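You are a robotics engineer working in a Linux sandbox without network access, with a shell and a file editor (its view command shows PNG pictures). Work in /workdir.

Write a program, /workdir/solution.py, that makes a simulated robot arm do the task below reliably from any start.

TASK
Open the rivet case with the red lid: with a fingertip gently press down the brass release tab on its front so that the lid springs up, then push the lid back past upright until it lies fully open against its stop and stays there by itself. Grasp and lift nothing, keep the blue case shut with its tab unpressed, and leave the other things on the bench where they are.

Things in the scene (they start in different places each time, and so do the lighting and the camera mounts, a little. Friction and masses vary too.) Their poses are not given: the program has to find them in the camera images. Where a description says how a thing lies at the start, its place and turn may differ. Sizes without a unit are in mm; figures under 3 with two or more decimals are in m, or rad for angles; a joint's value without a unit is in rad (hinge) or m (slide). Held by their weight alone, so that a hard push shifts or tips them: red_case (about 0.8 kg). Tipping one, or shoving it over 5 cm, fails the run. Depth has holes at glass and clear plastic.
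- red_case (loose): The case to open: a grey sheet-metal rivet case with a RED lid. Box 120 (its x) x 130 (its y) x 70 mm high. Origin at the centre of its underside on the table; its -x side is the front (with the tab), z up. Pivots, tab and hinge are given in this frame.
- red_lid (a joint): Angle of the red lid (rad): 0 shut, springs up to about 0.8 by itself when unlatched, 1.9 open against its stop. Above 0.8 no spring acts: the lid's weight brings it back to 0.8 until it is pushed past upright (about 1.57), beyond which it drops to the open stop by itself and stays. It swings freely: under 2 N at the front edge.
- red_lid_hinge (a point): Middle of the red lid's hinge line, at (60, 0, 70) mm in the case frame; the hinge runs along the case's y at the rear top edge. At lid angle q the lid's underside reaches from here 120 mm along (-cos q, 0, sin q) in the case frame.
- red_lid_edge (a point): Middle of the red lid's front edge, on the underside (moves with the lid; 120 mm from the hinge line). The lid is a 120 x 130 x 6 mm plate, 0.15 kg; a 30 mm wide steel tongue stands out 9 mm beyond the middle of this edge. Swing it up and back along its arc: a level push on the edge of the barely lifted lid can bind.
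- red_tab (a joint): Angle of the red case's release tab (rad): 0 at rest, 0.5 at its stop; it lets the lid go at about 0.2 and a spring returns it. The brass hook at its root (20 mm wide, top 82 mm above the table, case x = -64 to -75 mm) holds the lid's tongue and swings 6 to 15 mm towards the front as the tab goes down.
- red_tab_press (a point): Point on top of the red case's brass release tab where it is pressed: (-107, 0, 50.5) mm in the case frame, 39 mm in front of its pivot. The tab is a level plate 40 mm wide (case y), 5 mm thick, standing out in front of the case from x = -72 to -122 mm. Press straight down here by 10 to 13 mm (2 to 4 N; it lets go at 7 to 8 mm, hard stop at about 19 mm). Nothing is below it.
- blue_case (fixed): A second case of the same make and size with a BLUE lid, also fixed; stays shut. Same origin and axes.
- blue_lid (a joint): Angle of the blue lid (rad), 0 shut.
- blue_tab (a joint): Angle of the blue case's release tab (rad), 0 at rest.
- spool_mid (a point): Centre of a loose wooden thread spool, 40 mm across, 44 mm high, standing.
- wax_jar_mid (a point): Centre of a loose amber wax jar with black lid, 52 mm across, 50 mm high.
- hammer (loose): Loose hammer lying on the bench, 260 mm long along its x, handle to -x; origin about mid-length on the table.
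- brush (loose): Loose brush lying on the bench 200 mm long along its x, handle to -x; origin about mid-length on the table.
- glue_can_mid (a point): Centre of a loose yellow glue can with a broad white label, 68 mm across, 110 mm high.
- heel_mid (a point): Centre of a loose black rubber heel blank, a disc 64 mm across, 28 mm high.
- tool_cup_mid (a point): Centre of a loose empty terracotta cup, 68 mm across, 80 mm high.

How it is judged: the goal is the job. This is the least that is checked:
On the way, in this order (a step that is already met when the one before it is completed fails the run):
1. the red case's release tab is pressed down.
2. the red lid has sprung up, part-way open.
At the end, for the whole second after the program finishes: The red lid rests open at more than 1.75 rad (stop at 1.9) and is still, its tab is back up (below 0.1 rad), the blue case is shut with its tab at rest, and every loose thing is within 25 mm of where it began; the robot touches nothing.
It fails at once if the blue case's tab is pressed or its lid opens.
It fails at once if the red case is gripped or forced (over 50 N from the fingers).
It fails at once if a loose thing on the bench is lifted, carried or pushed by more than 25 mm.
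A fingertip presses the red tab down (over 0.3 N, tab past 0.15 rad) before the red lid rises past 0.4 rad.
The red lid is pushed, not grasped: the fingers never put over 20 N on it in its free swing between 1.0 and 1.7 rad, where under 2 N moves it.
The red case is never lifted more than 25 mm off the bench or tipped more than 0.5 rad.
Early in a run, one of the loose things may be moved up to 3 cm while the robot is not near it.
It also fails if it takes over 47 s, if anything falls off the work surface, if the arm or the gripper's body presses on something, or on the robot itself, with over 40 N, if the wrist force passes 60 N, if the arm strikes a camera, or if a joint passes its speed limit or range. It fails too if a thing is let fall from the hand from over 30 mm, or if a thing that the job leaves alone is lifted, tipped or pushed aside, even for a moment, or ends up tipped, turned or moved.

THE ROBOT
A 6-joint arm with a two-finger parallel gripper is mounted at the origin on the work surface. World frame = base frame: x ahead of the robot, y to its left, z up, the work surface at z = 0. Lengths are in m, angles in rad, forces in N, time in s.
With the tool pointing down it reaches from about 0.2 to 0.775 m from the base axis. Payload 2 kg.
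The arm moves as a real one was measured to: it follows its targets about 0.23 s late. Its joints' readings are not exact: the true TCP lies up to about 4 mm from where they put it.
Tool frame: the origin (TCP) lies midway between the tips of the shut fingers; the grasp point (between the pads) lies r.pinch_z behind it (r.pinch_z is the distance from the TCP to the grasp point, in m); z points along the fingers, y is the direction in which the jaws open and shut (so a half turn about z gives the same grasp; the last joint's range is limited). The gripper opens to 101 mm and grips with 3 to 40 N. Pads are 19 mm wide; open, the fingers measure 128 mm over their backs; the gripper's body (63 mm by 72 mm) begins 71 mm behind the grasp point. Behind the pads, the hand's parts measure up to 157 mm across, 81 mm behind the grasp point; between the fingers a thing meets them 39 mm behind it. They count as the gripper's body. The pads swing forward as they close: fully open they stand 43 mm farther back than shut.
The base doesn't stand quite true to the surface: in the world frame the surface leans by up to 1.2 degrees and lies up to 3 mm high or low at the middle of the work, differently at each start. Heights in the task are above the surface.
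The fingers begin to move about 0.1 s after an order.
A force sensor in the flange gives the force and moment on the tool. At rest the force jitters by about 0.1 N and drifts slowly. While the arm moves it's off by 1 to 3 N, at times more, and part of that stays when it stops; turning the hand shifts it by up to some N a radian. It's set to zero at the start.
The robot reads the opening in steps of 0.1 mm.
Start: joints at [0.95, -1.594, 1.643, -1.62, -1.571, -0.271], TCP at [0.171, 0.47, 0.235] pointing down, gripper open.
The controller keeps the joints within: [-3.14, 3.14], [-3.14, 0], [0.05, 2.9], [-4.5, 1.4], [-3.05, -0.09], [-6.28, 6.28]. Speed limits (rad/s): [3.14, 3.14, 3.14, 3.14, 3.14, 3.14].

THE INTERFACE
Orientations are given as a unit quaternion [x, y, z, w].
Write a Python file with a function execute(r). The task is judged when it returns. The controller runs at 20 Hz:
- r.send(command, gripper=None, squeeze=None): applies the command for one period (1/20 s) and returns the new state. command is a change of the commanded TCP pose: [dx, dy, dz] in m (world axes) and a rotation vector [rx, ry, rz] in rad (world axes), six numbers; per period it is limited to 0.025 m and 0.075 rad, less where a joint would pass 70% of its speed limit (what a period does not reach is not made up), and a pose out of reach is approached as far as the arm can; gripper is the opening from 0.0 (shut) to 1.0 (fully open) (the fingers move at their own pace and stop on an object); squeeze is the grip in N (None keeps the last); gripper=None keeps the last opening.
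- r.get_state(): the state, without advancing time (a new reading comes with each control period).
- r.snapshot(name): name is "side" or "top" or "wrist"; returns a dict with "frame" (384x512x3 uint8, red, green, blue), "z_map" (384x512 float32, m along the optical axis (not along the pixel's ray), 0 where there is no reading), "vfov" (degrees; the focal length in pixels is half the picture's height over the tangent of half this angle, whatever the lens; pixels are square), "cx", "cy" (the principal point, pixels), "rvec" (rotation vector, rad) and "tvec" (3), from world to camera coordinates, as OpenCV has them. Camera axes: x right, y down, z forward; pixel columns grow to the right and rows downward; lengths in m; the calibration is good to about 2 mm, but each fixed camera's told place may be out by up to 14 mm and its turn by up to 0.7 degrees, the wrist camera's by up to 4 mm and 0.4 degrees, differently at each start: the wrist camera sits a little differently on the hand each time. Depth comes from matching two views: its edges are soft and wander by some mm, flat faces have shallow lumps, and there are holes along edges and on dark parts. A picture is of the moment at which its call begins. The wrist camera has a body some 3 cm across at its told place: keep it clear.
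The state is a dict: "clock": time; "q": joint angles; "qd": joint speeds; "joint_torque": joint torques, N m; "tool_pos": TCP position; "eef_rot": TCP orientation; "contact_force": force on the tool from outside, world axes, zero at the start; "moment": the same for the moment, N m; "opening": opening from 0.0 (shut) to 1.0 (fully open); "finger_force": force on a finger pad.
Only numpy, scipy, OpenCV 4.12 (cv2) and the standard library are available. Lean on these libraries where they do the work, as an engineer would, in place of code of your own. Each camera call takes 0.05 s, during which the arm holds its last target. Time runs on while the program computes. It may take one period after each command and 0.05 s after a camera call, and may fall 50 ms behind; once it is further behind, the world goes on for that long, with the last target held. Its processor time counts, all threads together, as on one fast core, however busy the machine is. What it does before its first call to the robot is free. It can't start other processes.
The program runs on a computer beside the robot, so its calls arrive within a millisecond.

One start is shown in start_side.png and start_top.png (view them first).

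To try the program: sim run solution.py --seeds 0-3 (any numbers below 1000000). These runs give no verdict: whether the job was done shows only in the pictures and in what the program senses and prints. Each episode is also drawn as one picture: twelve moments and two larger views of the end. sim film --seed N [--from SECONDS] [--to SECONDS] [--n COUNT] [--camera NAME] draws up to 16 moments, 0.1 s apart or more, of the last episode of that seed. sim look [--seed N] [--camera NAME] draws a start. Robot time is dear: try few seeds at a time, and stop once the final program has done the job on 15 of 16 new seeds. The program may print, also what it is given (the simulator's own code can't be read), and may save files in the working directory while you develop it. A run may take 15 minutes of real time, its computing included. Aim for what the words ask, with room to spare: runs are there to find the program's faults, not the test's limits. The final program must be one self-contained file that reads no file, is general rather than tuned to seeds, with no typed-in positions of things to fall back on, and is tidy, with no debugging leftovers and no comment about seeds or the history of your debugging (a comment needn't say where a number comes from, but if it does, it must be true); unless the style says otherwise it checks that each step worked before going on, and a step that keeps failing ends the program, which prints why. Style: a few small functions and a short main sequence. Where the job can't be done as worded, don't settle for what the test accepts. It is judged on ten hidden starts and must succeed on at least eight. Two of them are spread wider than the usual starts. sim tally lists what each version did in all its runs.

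View /workdir/start_side.png

View /workdir/start_top.png

```bash
cd /workdir; ls -la; sim --help; sim run --help; sim look --help; sim film --help; nproc; python3 -V
```

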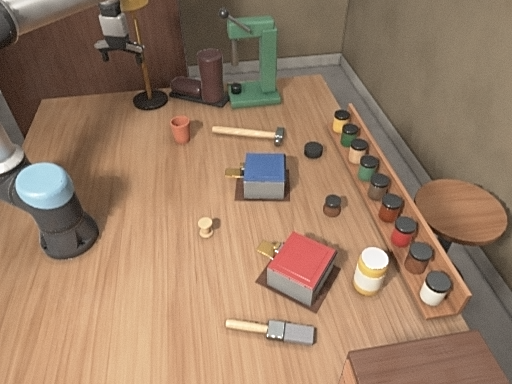

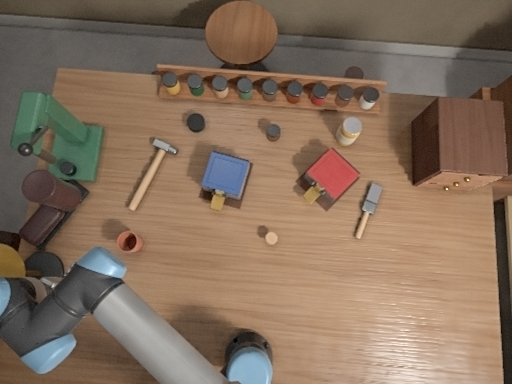

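```text
total 568
drwxr-xr-x  3 agent agent   4096 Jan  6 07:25 .
drwxr-xr-x 23 root  root    4096 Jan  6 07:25 ..
drwxr-xr-x  2 agent agent   4096 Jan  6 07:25 pics
-rw-r--r--  1 agent agent 303988 Jan  1  1970 start_side.png
-rw-r--r--  1 agent agent 261594 Jan  1  1970 start_top.png
usage: sim [-h] {run,look,film,tally} ...

positional arguments:
  {run,look,film,tally}

options:
  -h, --help            show this help message and exit
usage: sim run [-h] [--seeds SEEDS] [--film] program

positional arguments:
  program

options:
  -h, --help     show this help message and exit
  --seeds SEEDS
  --film
usage: sim look [-h] [--seed SEED] [--camera CAMERA]

options:
  -h, --help       show this help message and exit
  --seed SEED
  --camera CAMERA
usage: sim film [-h] [--seed SEED] [--from START] [--to STOP] [--n N]
                [--camera CAMERA]

options:
  -h, --help       show this help message and exit
  --seed SEED
  --from START
  --to STOP
  --n N
  --camera CAMERA
4
Python 3.13.15
```

```bash
cd /workdir; for s in 1 2 3 4 5 6; do sim look --seed $s --camera top; done; sim look --seed 1 --camera wrist; ls pics
```

```text
picture: /workdir/pics/look_1.png
picture: /workdir/pics/look_2.png
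picture: /workdir/pics/look_3.png
picture: /workdir/pics/look_4.png
picture: /workdir/pics/look_5.png
picture: /workdir/pics/look_6.png
picture: /workdir/pics/look_7.png
look_1.png
look_2.png
look_3.png
look_4.png
look_5.png
look_6.png
look_7.png
```

```bash
cd /workdir; python3 -c "
import cv2,numpy as np
I=[cv2.imread(f'pics/look_{i}.png') for i in range(1,8)]
print([i.shape for i in I])
cv2.imwrite('m.png',np.vstack([np.hstack(I[:3]),np.hstack(I[3:6])]))"
```

View /workdir/m.png

View /workdir/pics/look_7.png

```text
[(384, 512, 3), (384, 512, 3), (384, 512, 3), (384, 512, 3), (384, 512, 3), (384, 512, 3), (384, 512, 3)]
```

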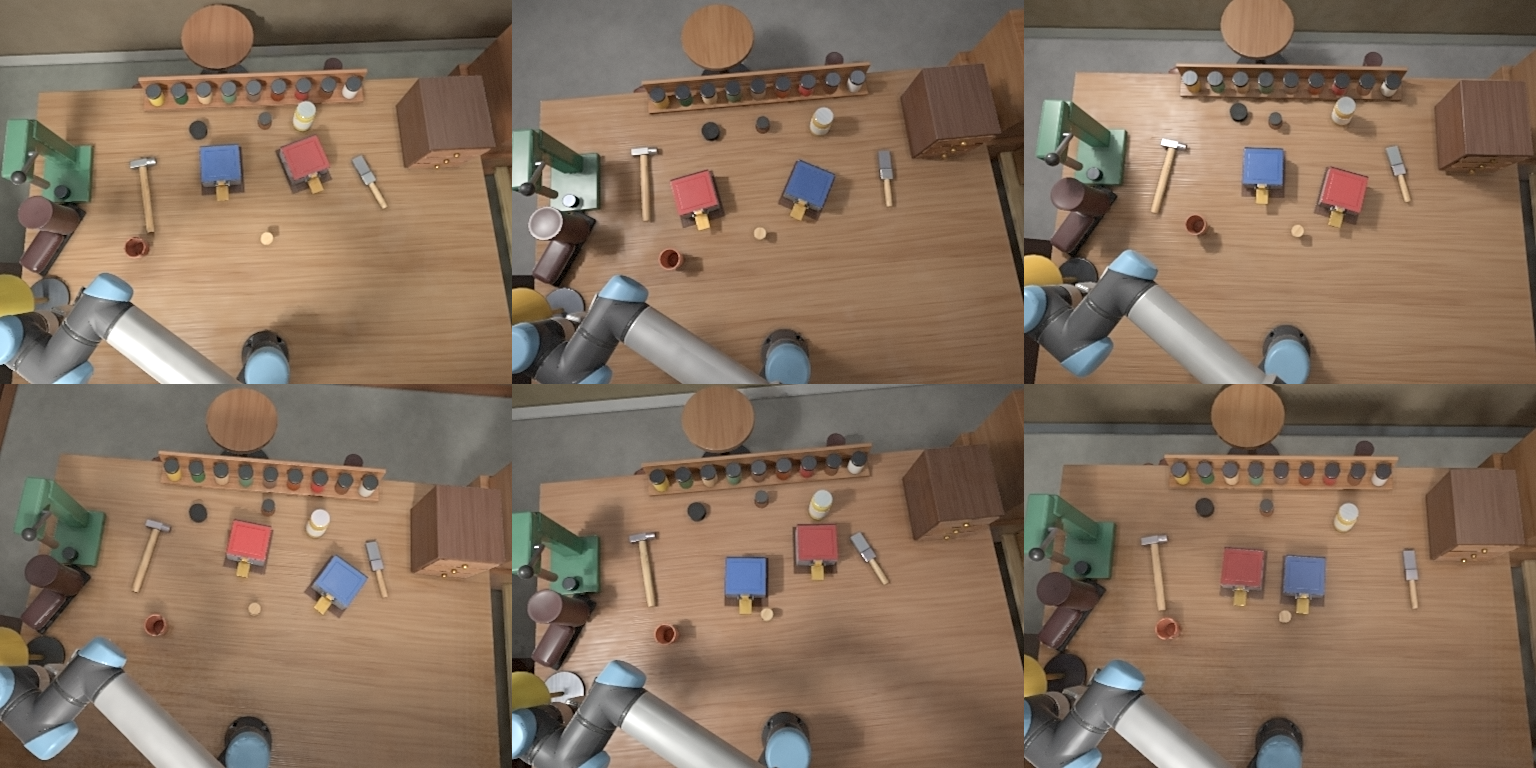

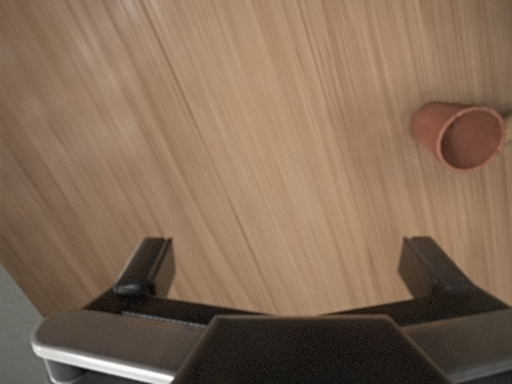

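```bash
cd /workdir; mkdir -p data; cat > probe.py <<'E'
import numpy as np, pickle, time
from scipy.spatial.transform import Rotation as R
def execute(r):
    s=r.get_state(); print(s, r.pinch_z)
    d={n:r.snapshot(n) for n in ('top','side','wrist')}
    Rt=R.from_quat(s['eef_rot']); print(Rt.as_matrix().round(3))
    for n,c in d.items():
        Rc=R.from_rotvec(np.ravel(c['rvec'])).as_matrix(); p=-Rc.T@np.ravel(c['tvec'])
        print(n,p,c['vfov'],c['cx'],c['cy'])
    print('cam in tool',Rt.inv().apply(p-s['tool_pos']),(Rt.inv().as_matrix()@Rc.T).round(3))
    for i in range(30): s=r.send([0]*6,gripper=0.0)
    print(s)
    d['shut']=r.snapshot('wrist'); d['s']=s
    pickle.dump(d,open('data/probe.pkl','wb'))
E
sim run probe.py --seeds 0
```

```text
seed 0: ran (3.0 s)
  peaks (forces smoothed over 0.04 s; joint_speed as a share of its limit): {'wrist_N': 0.15, 'joint_speed': 0.0}
  printed:
    {'clock': 0.0, 'q': array([ 0.949704, -1.5939  ,  1.6434  , -1.6203  , -1.5708  , -0.271308]), 'qd': array([ 0.00086617, -0.00062649, -0.00195404, -0.00064208, -0.0015932 ,
            0.00017704]), 'joint_torque': array([ 2.75026423e-02, -2.14902341e+01, -2.24727141e+01, -2.42861459e+00,
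           -2.10431349e-02,  1.90914565e-02]), 'tool_pos': array([0.17134079, 0.46971872, 0.23499387]), 'eef_rot': array([8.19358042e-01, 5.73282129e-01, 2.34305069e-06, 1.12086187e-06]), 'contact_force': array([0., 0., 0.]), 'moment': array([-5.97932999e-05, -8.41310832e-04,  5.08917672e-04]), 'finger_force': 0.0, 'opening': 1.0003174603174603} 0.015
    [[ 0.343  0.939  0.   ]
     [ 0.939 -0.343  0.   ]
     [ 0.     0.    -1.   ]]
    top [0.27368517 0.00906733 1.25927984] 54.30082726877151 250.0027548787398 190.23882383394204
    side [ 0.39730173 -0.81929258  0.84008881] 50.51545303551829 256.56810257181223 181.97357345855758
    wrist [0.18788868 0.55370829 0.40786226] 59.10838414057864 260.75739759769283 184.27184446869907
    cam in tool [ 0.08457505 -0.01323617 -0.17286824] [[-0.002 -0.925 -0.379]
     [ 1.    -0.001 -0.001]
     [ 0.    -0.379  0.925]]
    {'clock': 1.65, 'q': array([ 0.949704, -1.5939  ,  1.6434  , -1.6203  , -1.5708  , -0.271296]), 'qd': array([-3.35703141e-06, -1.02723382e-03, -8.54474519e-04, -1.23047159e-04,
            3.41574016e-04,  4.50552420e-04]), 'joint_torque': array([-8.34248490e-03, -2.15406011e+01, -2.25249742e+01, -2.41984603e+00,
           -8.29747300e-02, -1.00624518e-02]), 'tool_pos': array([0.17134079, 0.46971872, 0.23499387]), 'eef_rot': array([8.19361482e-01, 5.73277212e-01, 2.34305742e-06, 1.12084781e-06]), 'contact_force': array([0.00625765, 0.2740389 , 0.0592557 ]), 'moment': array([-0.00896895, -0.00897775,  0.00751044]), 'finger_force': 0.0, 'opening': -0.0}
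seed 0 drawn, picture: /workdir/pics/film_1_0.png
1 run
```

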